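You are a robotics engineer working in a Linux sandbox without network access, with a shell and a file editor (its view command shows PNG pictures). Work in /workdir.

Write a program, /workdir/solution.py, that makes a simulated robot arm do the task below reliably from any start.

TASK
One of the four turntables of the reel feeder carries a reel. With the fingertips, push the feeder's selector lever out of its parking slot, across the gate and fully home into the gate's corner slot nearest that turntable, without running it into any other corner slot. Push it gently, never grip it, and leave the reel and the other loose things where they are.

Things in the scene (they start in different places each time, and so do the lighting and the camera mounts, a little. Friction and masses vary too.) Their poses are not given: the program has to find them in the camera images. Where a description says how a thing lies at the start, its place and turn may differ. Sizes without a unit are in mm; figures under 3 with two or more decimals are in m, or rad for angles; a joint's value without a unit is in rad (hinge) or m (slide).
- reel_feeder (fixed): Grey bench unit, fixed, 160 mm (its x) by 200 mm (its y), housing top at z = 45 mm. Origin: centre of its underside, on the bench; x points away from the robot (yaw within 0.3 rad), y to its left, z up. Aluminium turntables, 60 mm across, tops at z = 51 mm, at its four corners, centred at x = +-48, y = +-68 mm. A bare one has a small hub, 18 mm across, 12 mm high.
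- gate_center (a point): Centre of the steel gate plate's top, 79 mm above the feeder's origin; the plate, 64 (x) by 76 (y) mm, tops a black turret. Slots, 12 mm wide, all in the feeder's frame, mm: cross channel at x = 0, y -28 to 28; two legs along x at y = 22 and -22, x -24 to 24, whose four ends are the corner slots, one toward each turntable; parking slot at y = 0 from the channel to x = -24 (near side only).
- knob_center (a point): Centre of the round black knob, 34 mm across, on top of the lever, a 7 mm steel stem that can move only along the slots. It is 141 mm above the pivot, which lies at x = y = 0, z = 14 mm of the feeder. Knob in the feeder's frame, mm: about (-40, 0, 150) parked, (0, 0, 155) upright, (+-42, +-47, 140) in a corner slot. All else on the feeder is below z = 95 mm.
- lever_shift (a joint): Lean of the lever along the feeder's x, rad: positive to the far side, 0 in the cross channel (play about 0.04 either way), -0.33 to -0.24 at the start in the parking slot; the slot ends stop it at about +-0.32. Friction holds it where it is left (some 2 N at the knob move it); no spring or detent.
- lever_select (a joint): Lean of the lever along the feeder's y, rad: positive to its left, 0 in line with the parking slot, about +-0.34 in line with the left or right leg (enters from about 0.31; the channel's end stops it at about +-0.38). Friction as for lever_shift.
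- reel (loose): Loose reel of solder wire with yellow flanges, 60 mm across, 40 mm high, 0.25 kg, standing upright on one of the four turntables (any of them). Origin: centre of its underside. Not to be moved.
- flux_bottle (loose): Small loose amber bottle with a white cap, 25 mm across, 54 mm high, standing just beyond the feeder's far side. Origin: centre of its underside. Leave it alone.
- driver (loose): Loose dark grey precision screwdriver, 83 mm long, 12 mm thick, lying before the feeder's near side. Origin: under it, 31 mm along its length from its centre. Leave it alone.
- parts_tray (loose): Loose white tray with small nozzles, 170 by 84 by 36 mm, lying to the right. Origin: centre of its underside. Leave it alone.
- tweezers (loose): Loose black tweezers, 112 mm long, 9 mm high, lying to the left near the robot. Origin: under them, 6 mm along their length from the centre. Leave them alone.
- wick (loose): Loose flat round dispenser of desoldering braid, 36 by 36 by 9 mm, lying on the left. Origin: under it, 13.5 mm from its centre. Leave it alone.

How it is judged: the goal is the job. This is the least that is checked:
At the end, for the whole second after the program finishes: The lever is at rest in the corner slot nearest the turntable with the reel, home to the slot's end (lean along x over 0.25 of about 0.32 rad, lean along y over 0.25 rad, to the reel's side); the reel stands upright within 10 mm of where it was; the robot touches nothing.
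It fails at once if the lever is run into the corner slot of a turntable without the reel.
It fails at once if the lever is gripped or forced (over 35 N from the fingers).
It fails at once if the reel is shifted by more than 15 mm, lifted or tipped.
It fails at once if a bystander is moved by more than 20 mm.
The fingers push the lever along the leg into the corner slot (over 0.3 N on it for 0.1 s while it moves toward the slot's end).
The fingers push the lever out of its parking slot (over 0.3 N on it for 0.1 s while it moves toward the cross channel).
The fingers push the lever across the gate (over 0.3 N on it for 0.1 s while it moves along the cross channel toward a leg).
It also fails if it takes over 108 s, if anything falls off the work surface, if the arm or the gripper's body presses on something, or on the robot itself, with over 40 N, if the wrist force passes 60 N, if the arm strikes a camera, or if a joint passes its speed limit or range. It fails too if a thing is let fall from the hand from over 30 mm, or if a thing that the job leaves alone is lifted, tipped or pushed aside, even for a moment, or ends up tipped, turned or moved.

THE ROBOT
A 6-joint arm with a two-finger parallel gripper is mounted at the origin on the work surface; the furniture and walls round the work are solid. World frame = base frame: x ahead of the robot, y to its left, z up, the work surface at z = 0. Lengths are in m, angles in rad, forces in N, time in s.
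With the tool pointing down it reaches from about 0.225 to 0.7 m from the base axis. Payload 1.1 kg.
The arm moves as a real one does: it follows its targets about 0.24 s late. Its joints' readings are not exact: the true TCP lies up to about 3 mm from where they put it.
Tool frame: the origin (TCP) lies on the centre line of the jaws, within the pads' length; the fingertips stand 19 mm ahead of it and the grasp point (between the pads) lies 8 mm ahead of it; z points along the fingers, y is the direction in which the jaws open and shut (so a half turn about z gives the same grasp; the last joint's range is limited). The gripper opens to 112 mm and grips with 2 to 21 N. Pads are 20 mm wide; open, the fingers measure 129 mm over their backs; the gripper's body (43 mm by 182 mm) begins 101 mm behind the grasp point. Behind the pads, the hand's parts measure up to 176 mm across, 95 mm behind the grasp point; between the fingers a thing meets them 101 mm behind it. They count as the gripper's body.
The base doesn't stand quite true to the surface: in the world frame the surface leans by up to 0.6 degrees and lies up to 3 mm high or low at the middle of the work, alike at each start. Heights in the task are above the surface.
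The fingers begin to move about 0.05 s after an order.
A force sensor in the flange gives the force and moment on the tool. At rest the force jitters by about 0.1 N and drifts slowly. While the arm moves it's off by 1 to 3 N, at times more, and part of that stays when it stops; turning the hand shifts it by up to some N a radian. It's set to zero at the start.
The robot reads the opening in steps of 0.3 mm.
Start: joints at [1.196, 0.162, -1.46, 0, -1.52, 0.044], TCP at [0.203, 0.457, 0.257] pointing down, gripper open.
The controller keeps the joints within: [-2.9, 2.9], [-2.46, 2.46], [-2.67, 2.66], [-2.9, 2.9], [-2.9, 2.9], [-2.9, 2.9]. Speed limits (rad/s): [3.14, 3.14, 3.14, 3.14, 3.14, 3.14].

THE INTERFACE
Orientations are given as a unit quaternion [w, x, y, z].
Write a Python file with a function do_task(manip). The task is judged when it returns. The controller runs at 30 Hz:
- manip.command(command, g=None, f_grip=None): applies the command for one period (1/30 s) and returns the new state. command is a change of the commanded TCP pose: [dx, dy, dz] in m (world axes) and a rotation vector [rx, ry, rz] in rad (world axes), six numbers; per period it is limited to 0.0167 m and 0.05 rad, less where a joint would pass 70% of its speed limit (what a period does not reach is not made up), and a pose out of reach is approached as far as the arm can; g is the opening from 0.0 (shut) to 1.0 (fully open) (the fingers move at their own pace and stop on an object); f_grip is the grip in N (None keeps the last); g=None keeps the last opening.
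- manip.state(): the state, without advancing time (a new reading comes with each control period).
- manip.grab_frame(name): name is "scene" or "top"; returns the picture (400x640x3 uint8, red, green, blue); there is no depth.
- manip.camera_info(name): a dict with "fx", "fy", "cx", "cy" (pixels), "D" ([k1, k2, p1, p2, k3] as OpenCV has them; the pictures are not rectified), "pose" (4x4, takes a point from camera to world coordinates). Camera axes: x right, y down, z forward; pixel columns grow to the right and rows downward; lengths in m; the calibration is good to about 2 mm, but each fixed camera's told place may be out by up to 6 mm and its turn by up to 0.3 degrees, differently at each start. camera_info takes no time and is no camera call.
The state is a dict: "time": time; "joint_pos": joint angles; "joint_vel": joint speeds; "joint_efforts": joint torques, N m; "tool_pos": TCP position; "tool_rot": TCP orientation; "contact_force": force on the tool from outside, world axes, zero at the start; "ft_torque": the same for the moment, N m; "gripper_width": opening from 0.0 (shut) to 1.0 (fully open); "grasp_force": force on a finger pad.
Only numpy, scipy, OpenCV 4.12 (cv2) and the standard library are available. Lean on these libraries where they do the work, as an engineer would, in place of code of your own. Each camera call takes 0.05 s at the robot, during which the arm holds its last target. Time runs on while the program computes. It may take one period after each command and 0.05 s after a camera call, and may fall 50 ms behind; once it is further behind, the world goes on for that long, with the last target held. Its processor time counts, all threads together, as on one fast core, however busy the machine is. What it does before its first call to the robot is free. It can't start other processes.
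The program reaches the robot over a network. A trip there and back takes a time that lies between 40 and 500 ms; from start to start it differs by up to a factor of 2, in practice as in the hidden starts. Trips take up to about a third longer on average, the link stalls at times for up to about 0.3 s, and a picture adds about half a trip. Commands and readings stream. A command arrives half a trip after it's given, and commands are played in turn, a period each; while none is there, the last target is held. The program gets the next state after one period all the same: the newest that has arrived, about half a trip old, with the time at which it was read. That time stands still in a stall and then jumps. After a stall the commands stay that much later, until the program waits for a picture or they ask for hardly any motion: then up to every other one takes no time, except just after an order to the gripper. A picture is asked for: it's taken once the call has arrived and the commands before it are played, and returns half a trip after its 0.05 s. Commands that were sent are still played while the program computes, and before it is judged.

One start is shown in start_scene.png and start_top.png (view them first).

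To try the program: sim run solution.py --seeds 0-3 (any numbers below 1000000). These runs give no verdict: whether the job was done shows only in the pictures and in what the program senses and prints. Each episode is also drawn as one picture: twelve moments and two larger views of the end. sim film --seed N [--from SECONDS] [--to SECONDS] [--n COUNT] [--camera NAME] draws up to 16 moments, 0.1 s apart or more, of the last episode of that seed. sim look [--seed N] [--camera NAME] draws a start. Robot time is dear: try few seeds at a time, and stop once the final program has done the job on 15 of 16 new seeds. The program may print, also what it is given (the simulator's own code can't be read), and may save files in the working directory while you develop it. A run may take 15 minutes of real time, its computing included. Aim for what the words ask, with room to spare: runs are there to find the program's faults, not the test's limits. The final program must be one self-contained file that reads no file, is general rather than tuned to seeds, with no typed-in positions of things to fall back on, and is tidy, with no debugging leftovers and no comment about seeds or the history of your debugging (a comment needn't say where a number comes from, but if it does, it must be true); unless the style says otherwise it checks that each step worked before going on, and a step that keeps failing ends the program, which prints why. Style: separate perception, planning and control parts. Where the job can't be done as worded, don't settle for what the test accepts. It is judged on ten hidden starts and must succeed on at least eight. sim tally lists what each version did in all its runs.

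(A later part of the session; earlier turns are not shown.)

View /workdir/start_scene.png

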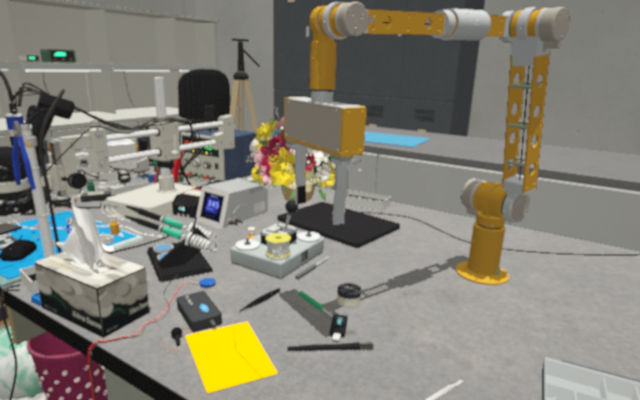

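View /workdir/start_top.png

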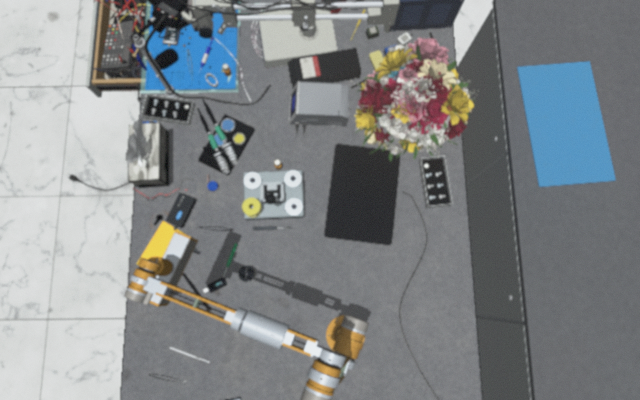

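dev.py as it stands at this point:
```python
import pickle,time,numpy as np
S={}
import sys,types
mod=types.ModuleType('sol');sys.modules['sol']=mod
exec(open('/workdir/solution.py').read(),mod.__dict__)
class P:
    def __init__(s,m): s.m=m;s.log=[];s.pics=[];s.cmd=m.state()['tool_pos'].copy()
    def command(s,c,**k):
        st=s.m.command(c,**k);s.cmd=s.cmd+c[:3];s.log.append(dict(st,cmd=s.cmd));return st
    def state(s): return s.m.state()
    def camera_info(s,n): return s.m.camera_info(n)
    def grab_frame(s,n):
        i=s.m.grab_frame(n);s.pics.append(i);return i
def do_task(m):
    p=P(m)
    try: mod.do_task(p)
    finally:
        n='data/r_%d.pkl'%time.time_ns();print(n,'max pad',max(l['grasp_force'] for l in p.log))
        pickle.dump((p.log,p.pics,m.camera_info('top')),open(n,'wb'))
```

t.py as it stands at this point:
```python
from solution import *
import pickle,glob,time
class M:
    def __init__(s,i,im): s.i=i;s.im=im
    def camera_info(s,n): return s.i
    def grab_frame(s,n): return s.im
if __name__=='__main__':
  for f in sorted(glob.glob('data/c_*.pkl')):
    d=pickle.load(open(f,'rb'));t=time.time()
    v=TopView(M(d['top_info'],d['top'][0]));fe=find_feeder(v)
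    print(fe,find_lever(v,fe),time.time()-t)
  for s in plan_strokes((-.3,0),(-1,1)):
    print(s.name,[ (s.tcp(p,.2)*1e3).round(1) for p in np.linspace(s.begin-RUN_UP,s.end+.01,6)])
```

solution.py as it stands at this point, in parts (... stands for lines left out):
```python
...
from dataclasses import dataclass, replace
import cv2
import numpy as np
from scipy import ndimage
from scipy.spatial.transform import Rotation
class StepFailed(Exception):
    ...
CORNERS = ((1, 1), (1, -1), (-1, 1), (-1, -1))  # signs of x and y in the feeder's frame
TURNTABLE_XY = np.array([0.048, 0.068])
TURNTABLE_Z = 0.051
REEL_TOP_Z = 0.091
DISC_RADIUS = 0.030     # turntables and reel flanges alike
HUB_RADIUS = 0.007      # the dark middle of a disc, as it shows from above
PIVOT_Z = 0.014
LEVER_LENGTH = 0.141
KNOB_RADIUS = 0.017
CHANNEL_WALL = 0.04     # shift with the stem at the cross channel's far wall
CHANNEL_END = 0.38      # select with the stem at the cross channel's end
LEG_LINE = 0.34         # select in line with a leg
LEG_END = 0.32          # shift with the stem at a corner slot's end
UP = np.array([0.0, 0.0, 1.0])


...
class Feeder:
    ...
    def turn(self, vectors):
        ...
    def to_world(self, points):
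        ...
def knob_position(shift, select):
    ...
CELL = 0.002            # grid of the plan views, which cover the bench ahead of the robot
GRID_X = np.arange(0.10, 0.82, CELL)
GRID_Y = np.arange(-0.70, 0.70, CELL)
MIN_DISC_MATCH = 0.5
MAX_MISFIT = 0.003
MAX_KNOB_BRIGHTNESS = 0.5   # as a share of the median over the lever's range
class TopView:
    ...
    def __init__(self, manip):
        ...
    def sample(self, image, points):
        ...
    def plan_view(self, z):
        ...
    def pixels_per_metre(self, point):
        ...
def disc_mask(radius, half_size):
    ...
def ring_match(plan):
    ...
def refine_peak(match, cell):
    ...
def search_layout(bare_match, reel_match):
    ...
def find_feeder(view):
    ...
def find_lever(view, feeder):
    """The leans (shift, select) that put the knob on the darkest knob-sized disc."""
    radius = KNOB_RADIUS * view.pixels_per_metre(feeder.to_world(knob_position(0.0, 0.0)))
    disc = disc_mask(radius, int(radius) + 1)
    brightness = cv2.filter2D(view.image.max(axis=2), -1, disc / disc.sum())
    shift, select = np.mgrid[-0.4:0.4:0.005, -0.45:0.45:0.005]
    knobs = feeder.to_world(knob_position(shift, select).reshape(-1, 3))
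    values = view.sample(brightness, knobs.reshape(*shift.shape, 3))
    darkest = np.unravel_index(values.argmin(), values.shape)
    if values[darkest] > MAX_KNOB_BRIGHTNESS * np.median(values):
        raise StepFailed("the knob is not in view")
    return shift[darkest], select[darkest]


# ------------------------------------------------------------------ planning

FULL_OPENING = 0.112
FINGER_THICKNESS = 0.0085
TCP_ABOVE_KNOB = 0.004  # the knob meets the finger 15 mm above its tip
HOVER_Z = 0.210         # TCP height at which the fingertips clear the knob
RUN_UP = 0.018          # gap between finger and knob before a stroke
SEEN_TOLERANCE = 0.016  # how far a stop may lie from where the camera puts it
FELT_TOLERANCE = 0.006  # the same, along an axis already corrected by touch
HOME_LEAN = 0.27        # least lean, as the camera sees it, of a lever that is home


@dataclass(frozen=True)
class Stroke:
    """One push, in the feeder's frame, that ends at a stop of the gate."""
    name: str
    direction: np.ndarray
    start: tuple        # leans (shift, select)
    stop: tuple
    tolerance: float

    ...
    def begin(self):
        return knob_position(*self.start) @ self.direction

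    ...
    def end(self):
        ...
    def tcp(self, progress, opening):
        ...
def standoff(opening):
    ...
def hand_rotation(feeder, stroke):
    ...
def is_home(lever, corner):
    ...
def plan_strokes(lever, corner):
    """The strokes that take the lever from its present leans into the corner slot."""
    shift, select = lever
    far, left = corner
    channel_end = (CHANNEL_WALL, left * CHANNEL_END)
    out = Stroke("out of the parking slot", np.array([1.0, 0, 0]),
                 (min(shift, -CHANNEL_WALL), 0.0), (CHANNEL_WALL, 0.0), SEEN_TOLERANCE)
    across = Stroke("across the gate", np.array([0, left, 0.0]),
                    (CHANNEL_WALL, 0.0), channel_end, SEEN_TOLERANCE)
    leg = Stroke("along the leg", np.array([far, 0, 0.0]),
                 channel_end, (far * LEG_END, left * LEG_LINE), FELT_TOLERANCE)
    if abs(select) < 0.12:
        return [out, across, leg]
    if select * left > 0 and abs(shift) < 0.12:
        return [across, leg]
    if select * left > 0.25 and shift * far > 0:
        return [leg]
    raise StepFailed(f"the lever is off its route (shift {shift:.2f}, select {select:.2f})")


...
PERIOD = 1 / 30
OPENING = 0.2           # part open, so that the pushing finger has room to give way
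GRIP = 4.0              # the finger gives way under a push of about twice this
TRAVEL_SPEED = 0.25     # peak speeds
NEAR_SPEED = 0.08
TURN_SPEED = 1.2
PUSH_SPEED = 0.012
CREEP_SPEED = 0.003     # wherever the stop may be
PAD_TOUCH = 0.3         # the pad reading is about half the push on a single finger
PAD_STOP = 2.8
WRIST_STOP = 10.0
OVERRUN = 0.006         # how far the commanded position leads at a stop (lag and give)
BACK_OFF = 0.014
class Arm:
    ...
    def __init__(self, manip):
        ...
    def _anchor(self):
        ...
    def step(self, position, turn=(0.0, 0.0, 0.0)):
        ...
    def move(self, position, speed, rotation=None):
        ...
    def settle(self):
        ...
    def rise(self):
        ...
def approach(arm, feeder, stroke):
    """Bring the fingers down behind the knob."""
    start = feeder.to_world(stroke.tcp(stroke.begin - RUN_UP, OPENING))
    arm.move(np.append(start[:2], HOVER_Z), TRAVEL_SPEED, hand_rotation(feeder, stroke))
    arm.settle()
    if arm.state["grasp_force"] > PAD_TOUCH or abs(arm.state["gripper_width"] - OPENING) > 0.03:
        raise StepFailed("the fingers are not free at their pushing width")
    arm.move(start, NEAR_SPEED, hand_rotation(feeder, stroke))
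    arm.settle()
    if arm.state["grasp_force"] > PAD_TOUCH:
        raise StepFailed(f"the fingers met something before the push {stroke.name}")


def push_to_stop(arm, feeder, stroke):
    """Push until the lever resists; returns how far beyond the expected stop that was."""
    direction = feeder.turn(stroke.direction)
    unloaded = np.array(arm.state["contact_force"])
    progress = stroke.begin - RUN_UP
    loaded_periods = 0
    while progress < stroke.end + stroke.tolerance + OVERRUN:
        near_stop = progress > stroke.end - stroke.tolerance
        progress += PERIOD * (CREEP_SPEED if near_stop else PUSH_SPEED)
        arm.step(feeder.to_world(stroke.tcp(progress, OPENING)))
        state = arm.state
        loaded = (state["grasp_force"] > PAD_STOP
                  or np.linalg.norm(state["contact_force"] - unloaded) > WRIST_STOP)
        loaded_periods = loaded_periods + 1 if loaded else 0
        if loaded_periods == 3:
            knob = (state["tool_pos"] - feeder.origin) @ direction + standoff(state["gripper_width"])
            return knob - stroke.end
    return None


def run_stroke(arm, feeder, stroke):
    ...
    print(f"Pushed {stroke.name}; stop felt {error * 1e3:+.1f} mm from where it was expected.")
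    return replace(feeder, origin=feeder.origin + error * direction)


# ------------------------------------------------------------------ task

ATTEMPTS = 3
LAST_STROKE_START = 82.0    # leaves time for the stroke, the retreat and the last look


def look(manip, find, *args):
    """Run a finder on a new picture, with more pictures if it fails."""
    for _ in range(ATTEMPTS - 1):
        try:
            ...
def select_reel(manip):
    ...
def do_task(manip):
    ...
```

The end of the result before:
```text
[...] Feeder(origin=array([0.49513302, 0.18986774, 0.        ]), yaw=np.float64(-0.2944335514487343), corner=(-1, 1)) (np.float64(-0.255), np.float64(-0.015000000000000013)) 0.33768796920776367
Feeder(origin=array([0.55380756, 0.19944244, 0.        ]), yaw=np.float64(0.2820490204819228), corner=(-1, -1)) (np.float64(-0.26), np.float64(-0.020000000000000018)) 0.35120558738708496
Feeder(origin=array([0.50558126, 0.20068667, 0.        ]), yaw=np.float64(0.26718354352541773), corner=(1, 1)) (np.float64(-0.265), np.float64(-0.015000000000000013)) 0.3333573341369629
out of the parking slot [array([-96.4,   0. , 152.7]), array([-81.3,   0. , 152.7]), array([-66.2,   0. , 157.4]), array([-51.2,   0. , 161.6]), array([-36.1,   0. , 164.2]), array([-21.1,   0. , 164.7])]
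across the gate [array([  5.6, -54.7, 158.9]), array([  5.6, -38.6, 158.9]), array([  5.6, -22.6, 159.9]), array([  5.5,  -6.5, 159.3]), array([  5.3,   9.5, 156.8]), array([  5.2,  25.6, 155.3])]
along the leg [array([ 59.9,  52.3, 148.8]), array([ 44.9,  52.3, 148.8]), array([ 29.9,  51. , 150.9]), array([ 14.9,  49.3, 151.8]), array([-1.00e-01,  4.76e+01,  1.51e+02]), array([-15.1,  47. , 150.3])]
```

```bash
cd /workdir; python3 - <<'E'
s=open('solution.py').read()
s=s.replace("(min(shift, -CHANNEL_WALL), 0.0), (CHANNEL_WALL, 0.0)","(PARKED, 0.0), (CHANNEL_WALL, 0.0)")
s=s.replace("CHANNEL_WALL = 0.04 ","PARKED = -0.33          # shift with the stem deepest in the parking slot\nCHANNEL_WALL = 0.04 ")
open('solution.py','w').write(s)
E
mv data/c_* /tmp/; mkdir data/c; mv /tmp/c_*.pkl data/c/; sim run dev.py --seeds 1-4
```

```text
seed 1: ran (60.06 s, 0.39 s of it while the program computed)
  peaks (forces smoothed over 0.04 s; joint_speed as a share of its limit): {'wrist_N': 9.67, 'joint_speed': 0.35}
  printed:
    Feeder at [0.506 0.201], yaw 0.27; reel at corner (1, 1).
    Pushed out of the parking slot; stop felt +5.5 mm from where it was expected.
    Pushed across the gate; stop felt -8.9 mm from where it was expected.
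    Pushed along the leg; stop felt -1.6 mm from where it was expected.
    Lever seen at shift 0.30, select 0.34.
    Done: the lever is home in the reel's corner slot.
    data/r_1799214882321648849.pkl max pad 4.00411918759346
seed 2: ran (62.48 s, 0.37 s of it while the program computed)
  peaks (forces smoothed over 0.04 s; joint_speed as a share of its limit): {'wrist_N': 8.45, 'joint_speed': 0.39}
  printed:
    Feeder at [0.554 0.199], yaw 0.28; reel at corner (-1, -1).
    Pushed out of the parking slot; stop felt -3.7 mm from where it was expected.
    Pushed across the gate; stop felt +1.0 mm from where it was expected.
    Pushed along the leg; stop felt +1.7 mm from where it was expected.
    Lever seen at shift -0.33, select -0.36.
    Done: the lever is home in the reel's corner slot.
    data/r_1799214886400736852.pkl max pad 4.006030261516571
seed 3: ran (64.49 s, 0.38 s of it while the program computed)
  peaks (forces smoothed over 0.04 s; joint_speed as a share of its limit): {'wrist_N': 10.0, 'joint_speed': 0.37}
  printed:
    Feeder at [0.466 0.23 ], yaw 0.05; reel at corner (-1, 1).
    Pushed out of the parking slot; stop felt +4.3 mm from where it was expected.
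    Pushed across the gate; stop felt +5.6 mm from where it was expected.
    Pushed along the leg; stop felt +1.9 mm from where it was expected.
    Lever seen at shift -0.33, select 0.32.
    Done: the lever is home in the reel's corner slot.
    data/r_1799214889787664546.pkl max pad 3.996822237968445
seed 4: ran (62.13 s, 0.23 s of it while the program computed)
  peaks (forces smoothed over 0.04 s; joint_speed as a share of its limit): {'wrist_N': 9.11, 'joint_speed': 0.38}
  printed:
    Feeder at [0.506 0.187], yaw -0.26; reel at corner (1, -1).
    Pushed out of the parking slot; stop felt +9.8 mm from where it was expected.
    Pushed across the gate; stop felt -2.3 mm from where it was expected.
    Pushed along the leg; stop felt -0.9 mm from where it was expected.
    Lever seen at shift 0.31, select -0.36.
    Done: the lever is home in the reel's corner slot.
    data/r_1799214888403479243.pkl max pad 3.8446131348609924
seed 1 drawn, picture: /workdir/pics/film_9_1.png
seed 2 drawn, picture: /workdir/pics/film_9_2.png
seed 3 drawn, picture: /workdir/pics/film_9_3.png
seed 4 drawn, picture: /workdir/pics/film_9_4.png
4 run
```

```bash
cd /workdir; cat > pl2.py <<'E'
import sys,pickle,numpy as np,cv2
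from t import *
R=Rotation
W,H=1600,230
def panel(t,Y,lo,hi,st,name):
    im=np.full((H,W,3),255,np.uint8)
    X=lambda t_:(40+t_/t[-1]*(W-50))
    fy=lambda y:H-5-(np.clip(y,lo,hi)-lo)/(hi-lo)*(H-10)
    for y in np.arange(lo,hi+1e-9,st):
        cv2.line(im,(40,int(fy(y))),(W,int(fy(y))),(220,)*3);cv2.putText(im,'%g'%round(y,3),(0,int(fy(y))+4),0,.4,(0,0,0))
    for x in np.arange(0,t[-1],5):
        cv2.line(im,(int(X(x)),0),(int(X(x)),H),(220,)*3);cv2.putText(im,'%g'%x,(int(X(x)),H-8),0,.4,(0,0,0))
    for y,c in zip(Y.T,[(0,0,255),(0,150,0),(255,0,0),(0,0,0)]):
        cv2.polylines(im,[np.c_[X(t),fy(y)].astype(np.int32)],False,c)
    cv2.putText(im,name,(50,20),0,.6,(0,0,0));return im
P=[];C=[]
for f in sys.argv[1:]:
    log,pics,info=pickle.load(open(f,'rb'))
    fe=find_feeder(TopView(M(info,pics[0])));g=lambda k:np.array([l[k] for l in log])
    P.append(panel(g('time'),np.c_[R.from_euler('z',-fe.yaw).apply(g('contact_force')),2*g('grasp_force')],-14,14,2,f))
    p=np.linalg.inv(info['pose'])@np.r_[fe.origin[:2],.07,1];u=int(p[0]/p[2]*info['fx']+info['cx']);v=int(p[1]/p[2]*info['fy']+info['cy'])
    C.append(np.vstack([cv2.resize(i[v-50:v+50,u-50:u+50,::-1],None,fx=4,fy=4,interpolation=cv2.INTER_CUBIC) for i in (pics[0],pics[-1])]))
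cv2.imwrite('a.png',np.vstack(P[:5]));cv2.imwrite('b.png',np.hstack(C[:4]))
E
python3 pl2.py data/r_*
```

View /workdir/a.png

View /workdir/b.png

View /workdir/pics/film_9_2.png

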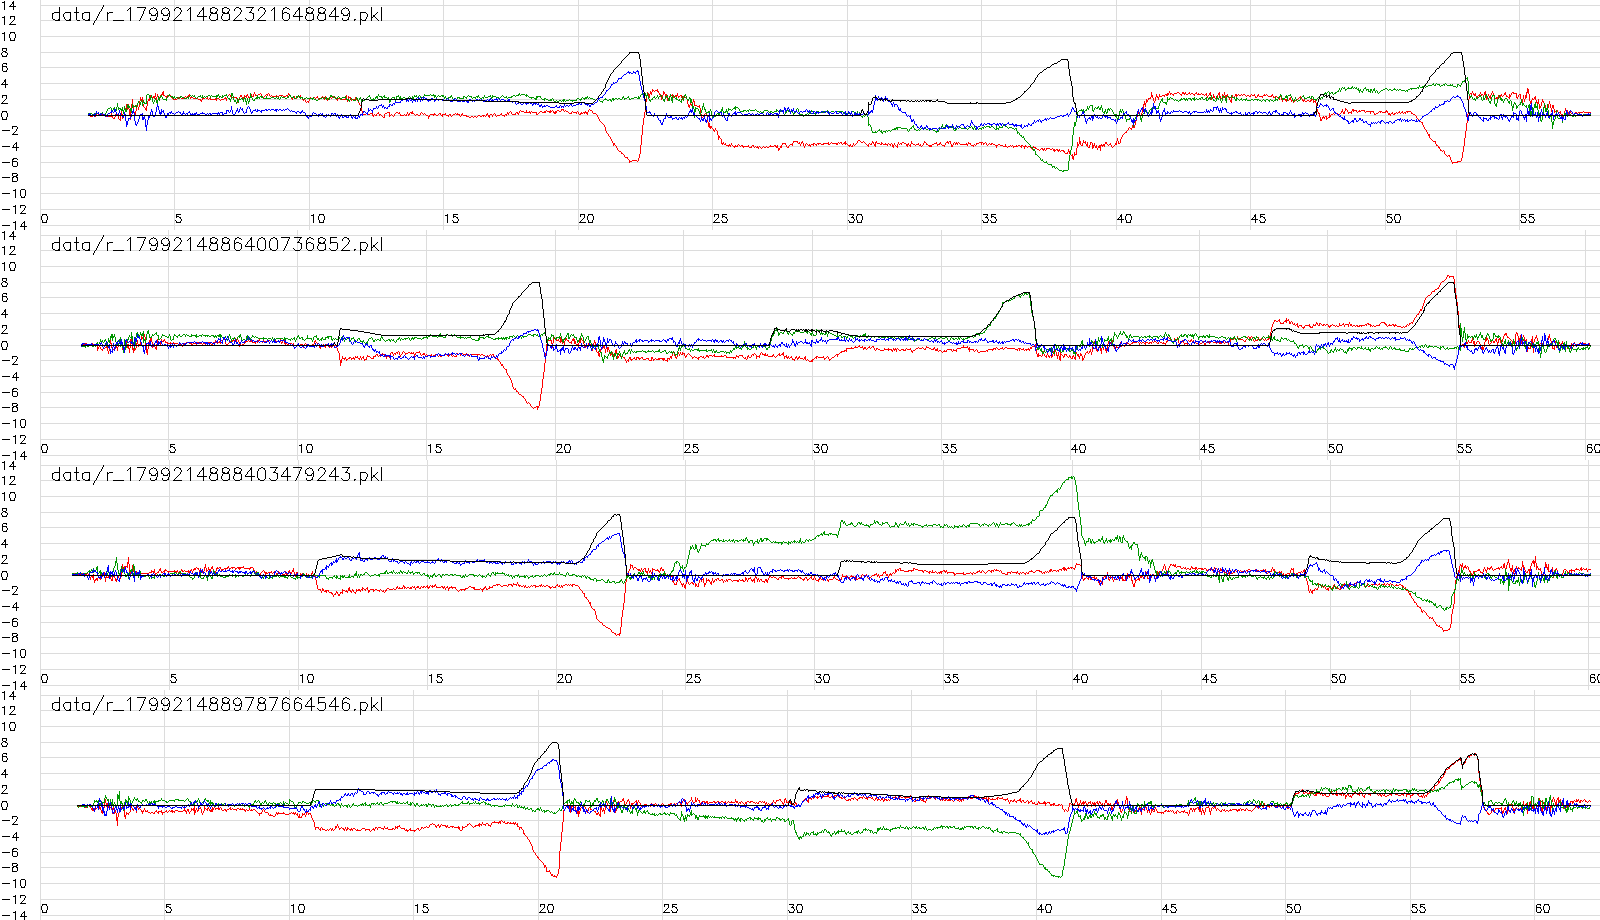

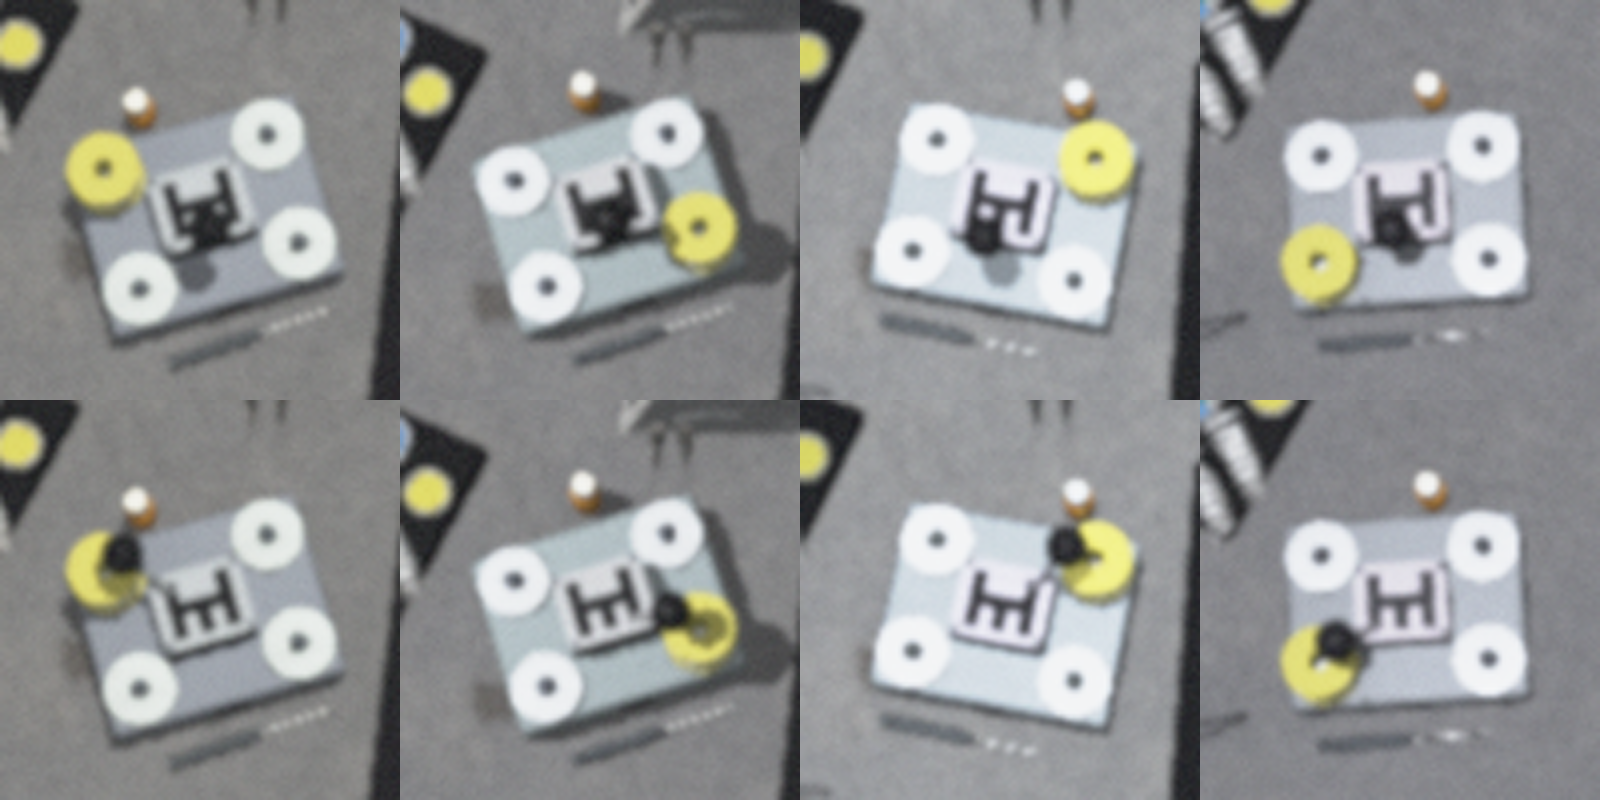

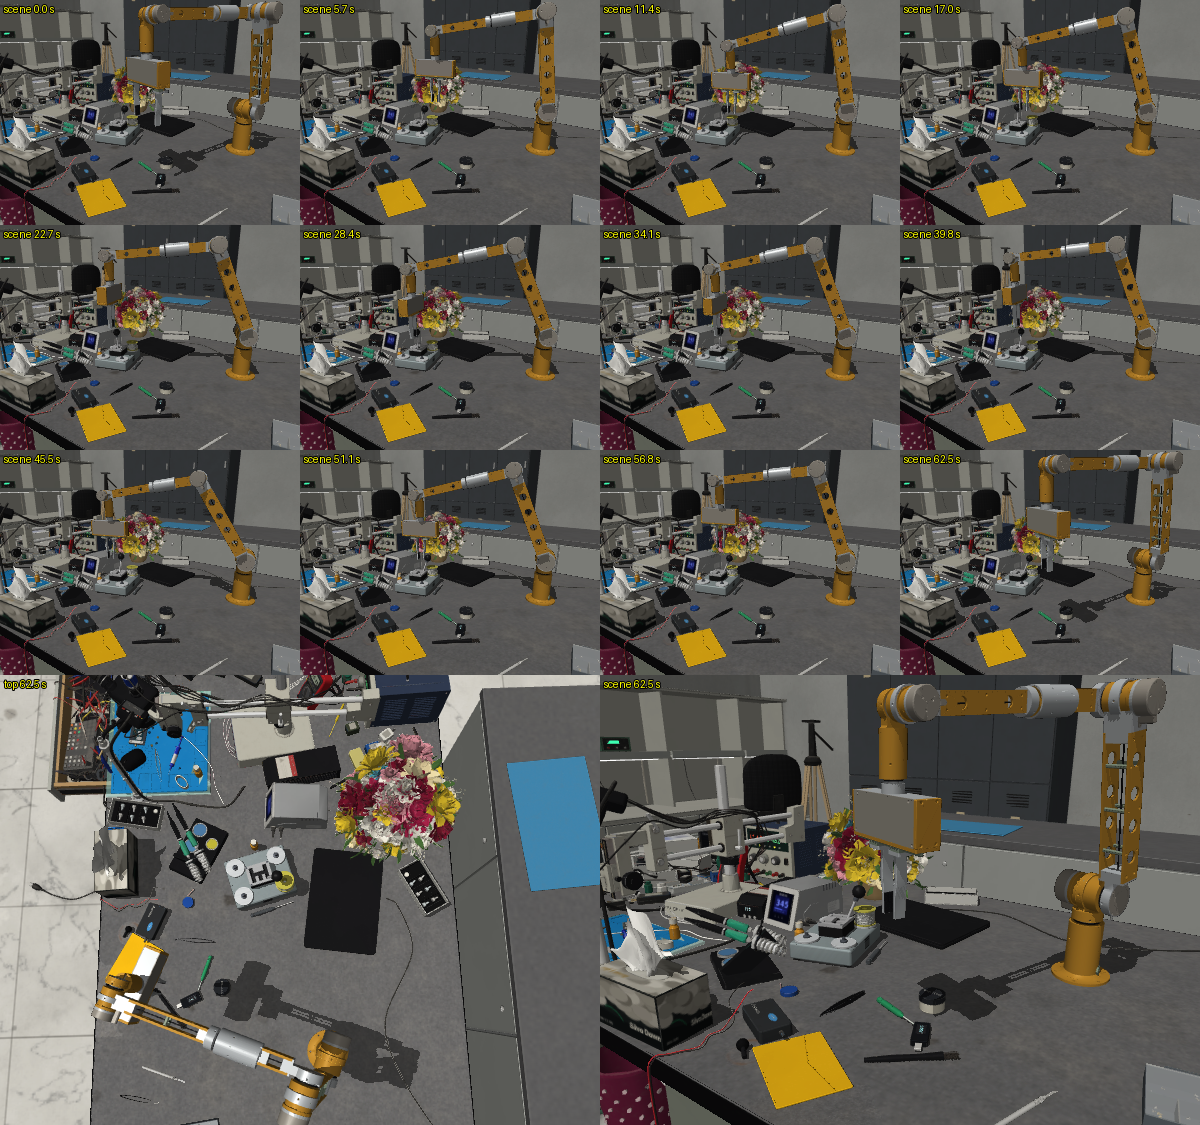

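```bash
cd /workdir; python3 - <<'E'
s=open('solution.py').read()
s=s.replace("RUN_UP = 0.018          # gap between finger and knob before a stroke\n","RUN_UP = 0.004          # gap left between finger and knob before a stroke, at the least\n")
s=s.replace("SEEN_TOLERANCE = 0.016","SEEN_TOLERANCE = 0.020")
s=s.replace("        return knob_position(*self.start) @ self.direction\n","        return knob_position(*self.start) @ self.direction - self.tolerance - RUN_UP\n")
s=s.replace("stroke.begin - RUN_UP","stroke.begin")
s=s.replace("    tolerance: float\n","    tolerance: float    # doubt about the feeder's position along the direction\n")
s=s.replace("LAST_STROKE_START = 82.0","LAST_STROKE_START = 76.0")
open('solution.py','w').write(s)
d=open('dev.py').read()
open('f1.py','w').write(d.replace("def camera_info(s,n): return s.m.camera_info(n)","""def camera_info(s,n):
        i=dict(s.m.camera_info(n));i['pose']=i['pose'].copy();i['pose'][:2,3]+=[-.012,.005];return i"""))
open('f2.py','w').write(d.replace(";return st\n","""
        if 33<st['time'] and st['grasp_force']>.3 and getattr(s,'k',0)<4: s.k=getattr(s,'k',0)+1; st=dict(st,grasp_force=3.5)
        return st
"""))
E
sed -i 's/s.begin-RUN_UP/s.begin/' t.py; mkdir -p data/old; mv data/r_* data/old; sim run f1.py --seeds 1; sim run f2.py --seeds 2; python3 pl2.py data/r_*
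```

View /workdir/a.png

```text
seed 1: ran (63.43 s, 0.34 s of it while the program computed)
  peaks (forces smoothed over 0.04 s; joint_speed as a share of its limit): {'wrist_N': 8.38, 'joint_speed': 0.35}
  printed:
    Feeder at [0.494 0.206], yaw 0.27; reel at corner (1, 1).
    Pushed out of the parking slot; stop felt +19.7 mm from where it was expected.
    Pushed across the gate; stop felt -16.9 mm from where it was expected.
    Pushed along the leg; stop felt -5.6 mm from where it was expected.
    Lever seen at shift 0.30, select 0.34.
    Done: the lever is home in the reel's corner slot.
    data/r_1799215020801060738.pkl max pad 4.013058543205261
seed 1 drawn, picture: /workdir/pics/film_10_1.png
1 run
seed 2: ran (84.83 s, 0.38 s of it while the program computed)
  peaks (forces smoothed over 0.04 s; joint_speed as a share of its limit): {'wrist_N': 8.33, 'joint_speed': 0.39}
  printed:
    Feeder at [0.554 0.199], yaw 0.28; reel at corner (-1, -1).
    Pushed out of the parking slot; stop felt -3.7 mm from where it was expected.
    Stroke failed: the push across the gate stopped -21 mm from its end.
    Lever seen at shift 0.02, select -0.24.
    Pushed across the gate; stop felt +1.1 mm from where it was expected.
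    Pushed along the leg; stop felt +1.7 mm from where it was expected.
    Lever seen at shift -0.33, select -0.36.
    Done: the lever is home in the reel's corner slot.
    data/r_1799215111171755964.pkl max pad 4.007821977138519
seed 2 drawn, picture: /workdir/pics/film_11_2.png
1 run
```

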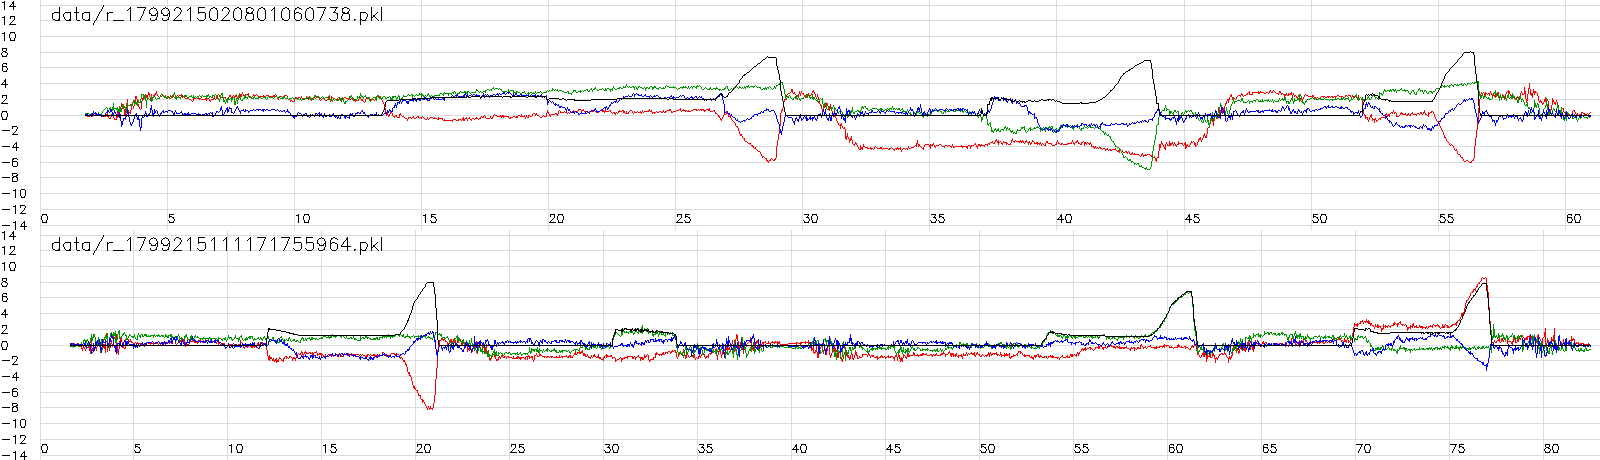

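```bash
cd /workdir; sed -i 's/FELT_TOLERANCE = 0.006/FELT_TOLERANCE = 0.008/' solution.py; sim run solution.py --seeds 100-107
```

```text
seed 100: ran (69.08 s, 0.32 s of it while the program computed)
  peaks (forces smoothed over 0.04 s; joint_speed as a share of its limit): {'wrist_N': 8.9, 'joint_speed': 0.37}
  printed:
    Feeder at [0.475 0.242], yaw -0.27; reel at corner (-1, 1).
    Pushed out of the parking slot; stop felt +4.9 mm from where it was expected.
    Pushed across the gate; stop felt +10.4 mm from where it was expected.
    Pushed along the leg; stop felt +3.0 mm from where it was expected.
    Lever seen at shift -0.32, select 0.34.
    Done: the lever is home in the reel's corner slot.
seed 101: ran (66.73 s, 0.41 s of it while the program computed)
  peaks (forces smoothed over 0.04 s; joint_speed as a share of its limit): {'wrist_N': 9.58, 'joint_speed': 0.36}
  printed:
    Feeder at [0.502 0.218], yaw 0.05; reel at corner (-1, 1).
    Pushed out of the parking slot; stop felt +1.9 mm from where it was expected.
    Pushed across the gate; stop felt +1.5 mm from where it was expected.
    Pushed along the leg; stop felt +1.8 mm from where it was expected.
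    Lever seen at shift -0.33, select 0.35.
    Done: the lever is home in the reel's corner slot.
seed 102: ran (64.69 s, 0.32 s of it while the program computed)
  peaks (forces smoothed over 0.04 s; joint_speed as a share of its limit): {'wrist_N': 9.42, 'joint_speed': 0.39}
  printed:
    Feeder at [0.542 0.25 ], yaw 0.09; reel at corner (1, -1).
    Pushed out of the parking slot; stop felt -4.8 mm from where it was expected.
    Pushed across the gate; stop felt +4.2 mm from where it was expected.
    Pushed along the leg; stop felt -1.2 mm from where it was expected.
    Lever seen at shift 0.30, select -0.37.
    Done: the lever is home in the reel's corner slot.
seed 103: ran (70.78 s, 0.33 s of it while the program computed)
  peaks (forces smoothed over 0.04 s; joint_speed as a share of its limit): {'wrist_N': 8.62, 'joint_speed': 0.39}
  printed:
    Feeder at [0.497 0.225], yaw 0.22; reel at corner (-1, -1).
    Pushed out of the parking slot; stop felt +0.9 mm from where it was expected.
    Pushed across the gate; stop felt +12.0 mm from where it was expected.
    Pushed along the leg; stop felt +3.1 mm from where it was expected.
    Lever seen at shift -0.33, select -0.36.
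    Done: the lever is home in the reel's corner slot.
seed 104: ran (68.95 s, 0.35 s of it while the program computed)
  peaks (forces smoothed over 0.04 s; joint_speed as a share of its limit): {'wrist_N': 9.4, 'joint_speed': 0.35}
  printed:
    Feeder at [0.568 0.204], yaw -0.23; reel at corner (1, 1).
    Pushed out of the parking slot; stop felt +11.5 mm from where it was expected.
    Pushed across the gate; stop felt +1.4 mm from where it was expected.
    Pushed along the leg; stop felt -1.5 mm from where it was expected.
    Lever seen at shift 0.29, select 0.33.
    Done: the lever is home in the reel's corner slot.
seed 105: ran (60.38 s, 0.28 s of it while the program computed)
  peaks (forces smoothed over 0.04 s; joint_speed as a share of its limit): {'wrist_N': 8.31, 'joint_speed': 0.34}
  printed:
    Feeder at [0.528 0.241], yaw -0.01; reel at corner (1, 1).
    Pushed out of the parking slot; stop felt -3.6 mm from where it was expected.
    Pushed across the gate; stop felt -9.1 mm from where it was expected.
    Pushed along the leg; stop felt -1.8 mm from where it was expected.
    Lever seen at shift 0.30, select 0.33.
    Done: the lever is home in the reel's corner slot.
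seed 106: ran (65.96 s, 0.16 s of it while the program computed)
  peaks (forces smoothed over 0.04 s; joint_speed as a share of its limit): {'wrist_N': 9.68, 'joint_speed': 0.4}
  printed:
    Feeder at [0.512 0.209], yaw -0.01; reel at corner (-1, -1).
    Pushed out of the parking slot; stop felt +5.6 mm from where it was expected.
    Pushed across the gate; stop felt -5.0 mm from where it was expected.
    Pushed along the leg; stop felt +2.1 mm from where it was expected.
    Lever seen at shift -0.31, select -0.35.
    Done: the lever is home in the reel's corner slot.
seed 107: ran (69.63 s, 0.42 s of it while the program computed)
  peaks (forces smoothed over 0.04 s; joint_speed as a share of its limit): {'wrist_N': 10.11, 'joint_speed': 0.36}
  printed:
    Feeder at [0.464 0.21 ], yaw 0.14; reel at corner (-1, 1).
    Pushed out of the parking slot; stop felt +3.3 mm from where it was expected.
    Pushed across the gate; stop felt +5.9 mm from where it was expected.
    Pushed along the leg; stop felt +1.9 mm from where it was expected.
    Lever seen at shift -0.33, select 0.34.
    Done: the lever is home in the reel's corner slot.
seed 100 drawn, picture: /workdir/pics/film_19_100.png
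seed 101 drawn, picture: /workdir/pics/film_19_101.png
seed 102 drawn, picture: /workdir/pics/film_19_102.png
seed 103 drawn, picture: /workdir/pics/film_19_103.png
seed 104 drawn, picture: /workdir/pics/film_19_104.png
seed 105 drawn, picture: /workdir/pics/film_19_105.png
seed 106 drawn, picture: /workdir/pics/film_19_106.png
seed 107 drawn, picture: /workdir/pics/film_19_107.png
8 run
```

```bash
cd /workdir; sim run solution.py --seeds 108-115 | grep -v drawn; sim tally; ls -t pics | head -8
```

```bash
cd /workdir; python3 - <<'E'
import pickle,glob,numpy as np
L=[l for f in glob.glob('data/old/r_*') for l in pickle.load(open(f,'rb'))[0]]
q=np.array([l['joint_pos'] for l in L]);p=np.array([l['tool_pos'] for l in L]);r=np.hypot(*p[:,:2].T)
w=r+1j*p[:,2]
for s in(1,-1):
    A=np.c_[np.ones(len(q)),np.exp(-1j*q[:,1]),np.exp(-1j*(q[:,1]+s*q[:,2]))]
    c=np.linalg.lstsq(A,w,rcond=None)[0];print(s,c,abs(c),abs(A@c-w).max())
    print('reach at z=.21',c[0].real+np.sqrt((abs(c[1])+abs(c[2]))**2-(.21-c[0].imag)**2), r.max())
E
```

```text
seed 108: ran (68.28 s, 0.23 s of it while the program computed)
  peaks (forces smoothed over 0.04 s; joint_speed as a share of its limit): {'wrist_N': 9.54, 'joint_speed': 0.35}
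  printed:
    Feeder at [0.554 0.179], yaw 0.08; reel at corner (1, 1).
    Pushed out of the parking slot; stop felt +4.1 mm from where it was expected.
    Pushed across the gate; stop felt +4.9 mm from where it was expected.
    Pushed along the leg; stop felt -1.5 mm from where it was expected.
    Lever seen at shift 0.30, select 0.33.
    Done: the lever is home in the reel's corner slot.
seed 109: ran (74.01 s, 0.24 s of it while the program computed)
  peaks (forces smoothed over 0.04 s; joint_speed as a share of its limit): {'wrist_N': 9.79, 'joint_speed': 0.37}
  printed:
    Feeder at [0.522 0.17 ], yaw -0.10; reel at corner (-1, 1).
    Pushed out of the parking slot; stop felt +6.9 mm from where it was expected.
    Pushed across the gate; stop felt +10.9 mm from where it was expected.
    Pushed along the leg; stop felt +2.3 mm from where it was expected.
    Lever seen at shift -0.33, select 0.33.
    Done: the lever is home in the reel's corner slot.
seed 110: ran (70.03 s, 0.26 s of it while the program computed)
  peaks (forces smoothed over 0.04 s; joint_speed as a share of its limit): {'wrist_N': 9.79, 'joint_speed': 0.37}
  printed:
    Feeder at [0.47  0.211], yaw 0.00; reel at corner (-1, 1).
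    Pushed out of the parking slot; stop felt +14.9 mm from where it was expected.
    Pushed across the gate; stop felt +2.2 mm from where it was expected.
    Pushed along the leg; stop felt +1.8 mm from where it was expected.
    Lever seen at shift -0.31, select 0.33.
    Done: the lever is home in the reel's corner slot.
seed 111: ran (62.75 s, 0.21 s of it while the program computed)
  peaks (forces smoothed over 0.04 s; joint_speed as a share of its limit): {'wrist_N': 9.86, 'joint_speed': 0.39}
  printed:
    Feeder at [0.43  0.211], yaw 0.09; reel at corner (1, -1).
    Pushed out of the parking slot; stop felt +5.0 mm from where it was expected.
    Pushed across the gate; stop felt -7.0 mm from where it was expected.
    Pushed along the leg; stop felt -1.0 mm from where it was expected.
    Lever seen at shift 0.34, select -0.32.
    Done: the lever is home in the reel's corner slot.
seed 112: ran (66.97 s, 0.4 s of it while the program computed)
  peaks (forces smoothed over 0.04 s; joint_speed as a share of its limit): {'wrist_N': 9.42, 'joint_speed': 0.38}
  printed:
    Feeder at [0.545 0.219], yaw -0.29; reel at corner (1, -1).
    Pushed out of the parking slot; stop felt +2.9 mm from where it was expected.
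    Pushed across the gate; stop felt +7.0 mm from where it was expected.
    Pushed along the leg; stop felt -1.1 mm from where it was expected.
    Lever seen at shift 0.32, select -0.35.
    Done: the lever is home in the reel's corner slot.
seed 113: ran (64.62 s, 0.35 s of it while the program computed)
  peaks (forces smoothed over 0.04 s; joint_speed as a share of its limit): {'wrist_N': 8.98, 'joint_speed': 0.37}
  printed:
    Feeder at [0.502 0.221], yaw -0.06; reel at corner (-1, 1).
    Pushed out of the parking slot; stop felt -3.5 mm from where it was expected.
    Pushed across the gate; stop felt -2.5 mm from where it was expected.
    Pushed along the leg; stop felt +2.1 mm from where it was expected.
    Lever seen at shift -0.33, select 0.32.
    Done: the lever is home in the reel's corner slot.
seed 114: ran (69.21 s, 0.23 s of it while the program computed)
  peaks (forces smoothed over 0.04 s; joint_speed as a share of its limit): {'wrist_N': 9.58, 'joint_speed': 0.39}
  printed:
    Feeder at [0.556 0.181], yaw 0.27; reel at corner (-1, -1).
    Pushed out of the parking slot; stop felt +13.4 mm from where it was expected.
    Pushed across the gate; stop felt -2.2 mm from where it was expected.
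    Pushed along the leg; stop felt +1.7 mm from where it was expected.
    Lever seen at shift -0.33, select -0.35.
    Done: the lever is home in the reel's corner slot.
seed 115: ran (66.71 s, 0.47 s of it while the program computed)
  peaks (forces smoothed over 0.04 s; joint_speed as a share of its limit): {'wrist_N': 9.14, 'joint_speed': 0.37}
  printed:
    Feeder at [0.489 0.229], yaw -0.04; reel at corner (-1, 1).
    Pushed out of the parking slot; stop felt +5.2 mm from where it was expected.
    Pushed across the gate; stop felt +3.0 mm from where it was expected.
    Pushed along the leg; stop felt +2.1 mm from where it was expected.
    Lever seen at shift -0.33, select 0.33.
    Done: the lever is home in the reel's corner slot.
8 run
version 1, collect.py: 4 runs, on seeds 0-3; peak wrist force 0 N, highest fall 0 mm, largest shift of a thing to be left alone 0 mm
version 2, exp1.py: 1 runs, on seeds 0; peak wrist force 10 N, highest fall 0 mm, largest shift of a thing to be left alone 0 mm
version 3, dev.py: 4 runs, on seeds 1-4; peak wrist force 10 N, highest fall 0 mm, largest shift of a thing to be left alone 0 mm
version 4, f1.py: 1 runs, on seeds 1; peak wrist force 8 N, highest fall 0 mm, largest shift of a thing to be left alone 0 mm
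version 5, f2.py: 1 runs, on seeds 2; peak wrist force 8 N, highest fall 0 mm, largest shift of a thing to be left alone 0 mm
version 6, solution.py as it stands: 16 runs, on seeds 100-115; peak wrist force 10 N, highest fall 0 mm, largest shift of a thing to be left alone 0 mm
film_27_115.png
film_27_114.png
film_27_113.png
film_27_112.png
film_27_111.png
film_27_110.png
film_27_109.png
film_27_108.png
```

```text
1 [ 0.0716432 -0.1216402j   0.72444379+0.46039279j -0.07065085+0.36642794j] [0.14117041 0.85835909 0.37317687] 0.0665673847089957
reach at z=.21 1.2576851860467586 0.6448158538391892
-1 [0.00085416-0.09646441j 0.0001123 +0.38254351j 0.0014791 +0.43854621j] [0.09646819 0.38254353 0.4385487 ] 0.0036757896154369363
reach at z=.21 0.7626100464432286 0.6448158538391892
```

```bash
cd /workdir; python3 - <<'E'
import cv2,glob,numpy as np
T=[]
for s in range(100,116):
    im=cv2.imread(glob.glob('pics/film_*_%d.png'%s)[0])
    c=cv2.resize(im[810:950,185:335],None,fx=2.5,fy=2.5,interpolation=cv2.INTER_CUBIC);cv2.putText(c,str(s),(5,20),0,.7,(0,255,255),2);T.append(c)
cv2.imwrite('a.png',np.vstack([np.hstack(T[i:i+4]) for i in range(0,16,4)]))
E
sed -n 165,225p solution.py
```

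View /workdir/a.png

```text

# ------------------------------------------------------------------ planning

FULL_OPENING = 0.112
FINGER_THICKNESS = 0.0085
TCP_ABOVE_KNOB = 0.004  # the knob meets the finger 15 mm above its tip
HOVER_Z = 0.210         # TCP height at which the fingertips clear the knob
RUN_UP = 0.004          # gap left between finger and knob before a stroke, at the least
SEEN_TOLERANCE = 0.020  # how far a stop may lie from where the camera puts it
FELT_TOLERANCE = 0.008  # the same, along an axis already corrected by touch
HOME_LEAN = 0.27        # least lean, as the camera sees it, of a lever that is home


@dataclass(frozen=True)
class Stroke:
    """One push, in the feeder's frame, that ends at a stop of the gate."""
    name: str
    direction: np.ndarray
    start: tuple        # leans (shift, select)
    stop: tuple
    tolerance: float    # doubt about the feeder's position along the direction

    @property
    def begin(self):
        return knob_position(*self.start) @ self.direction - self.tolerance - RUN_UP

    @property
    def end(self):
        return knob_position(*self.stop) @ self.direction

    def tcp(self, progress, opening):
        """Where the TCP goes to bring the knob to `progress` along the stroke's direction.

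        The finger follows the knob's arc and rises as the knob turns, so that the knob
        rolls on it and is not dragged. Outside the stroke the path runs on straight.
        """
        leans = np.linspace(self.start, self.stop, 20)
        path = knob_position(*leans.T)
        path[:, 2] += TCP_ABOVE_KNOB + KNOB_RADIUS * np.linalg.norm(leans - leans[0], axis=1)
        point = np.array([np.interp(progress, path @ self.direction, axis) for axis in path.T])
        return point + self.direction * (progress - point @ self.direction - standoff(opening))


def standoff(opening):
    """Distance from the TCP to the centre of a knob that touches a finger's back."""
    return opening * FULL_OPENING / 2 + FINGER_THICKNESS + KNOB_RADIUS


def hand_rotation(feeder, stroke):
    """Fingers down, with a finger's back facing along the stroke."""
    along_x = stroke.direction[0] != 0
    return Rotation.from_euler("xz", [np.pi, feeder.yaw + (np.pi / 2 if along_x else 0)])


def is_home(lever, corner):
    return bool(np.all(np.multiply(lever, corner) > HOME_LEAN))


def plan_strokes(lever, corner):
    """The strokes that take the lever from its present leans into the corner slot."""
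    shift, select = lever
```

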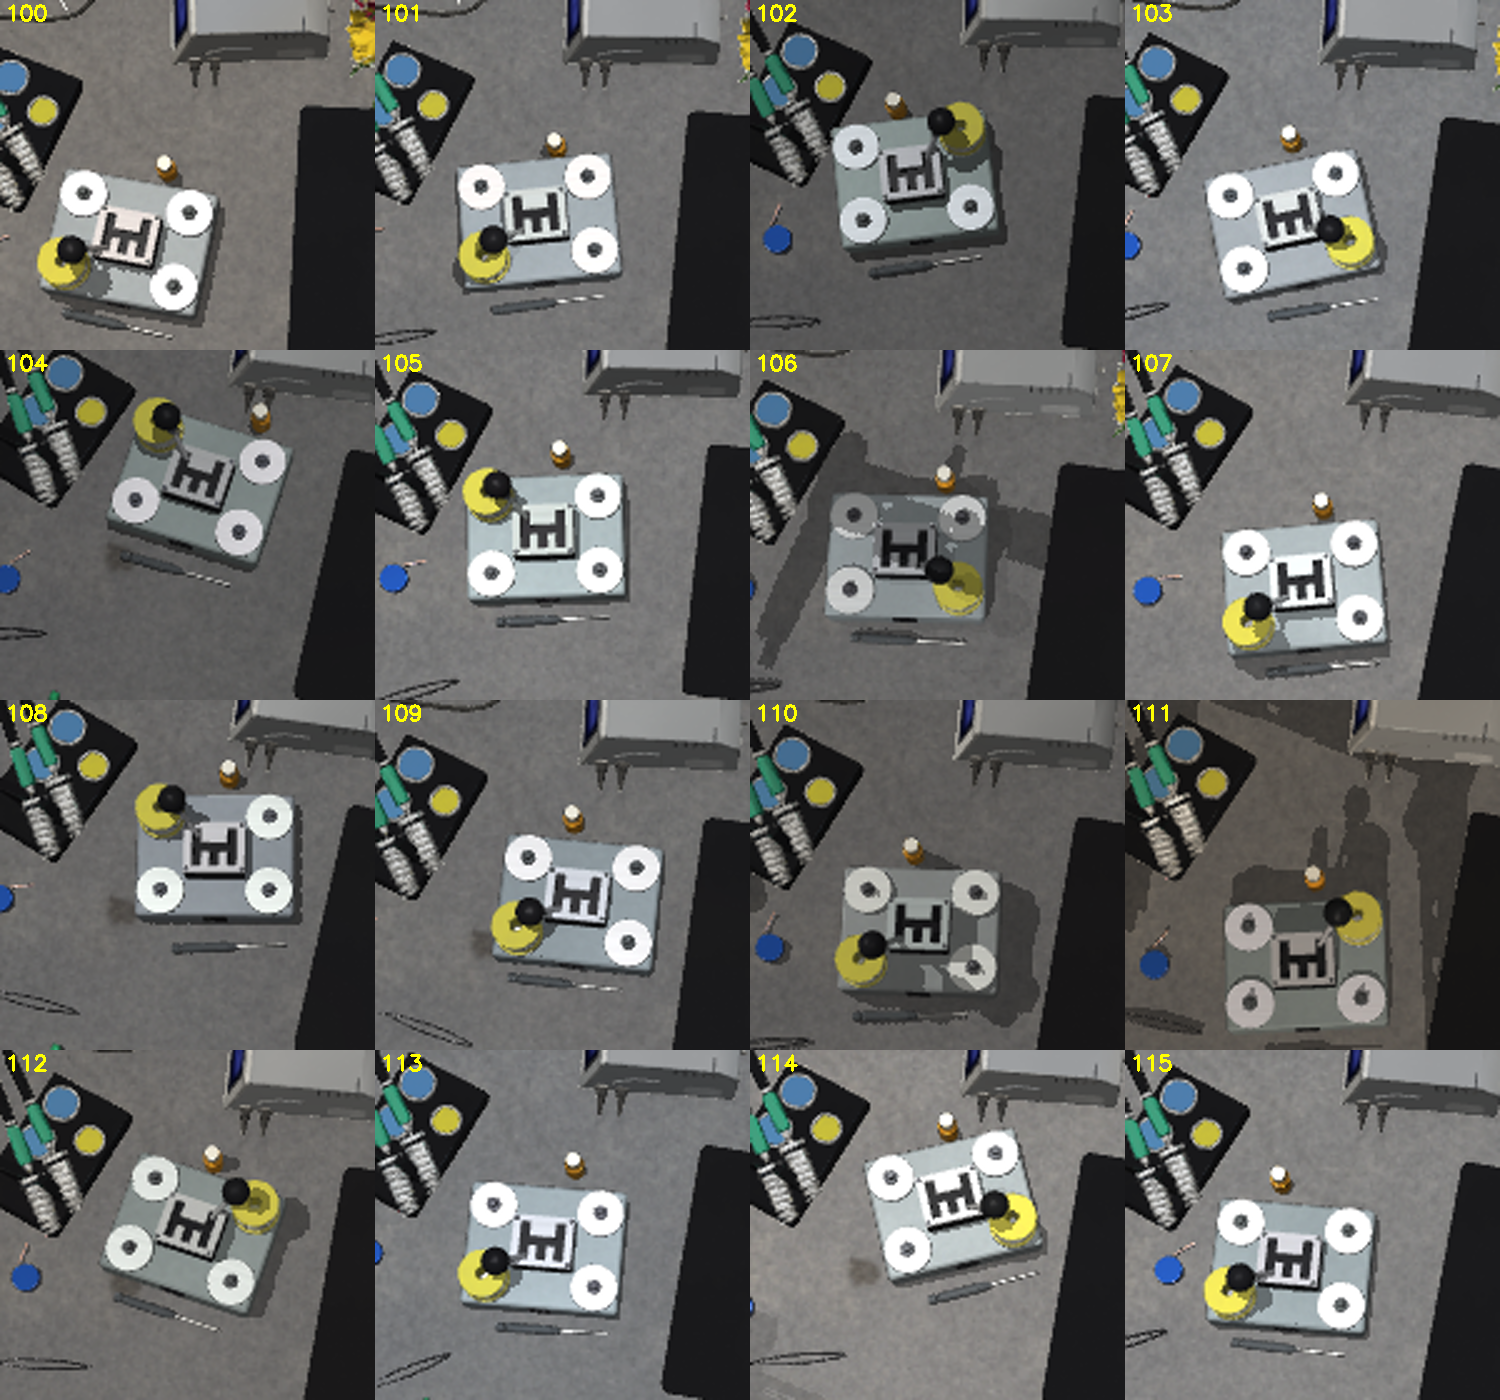

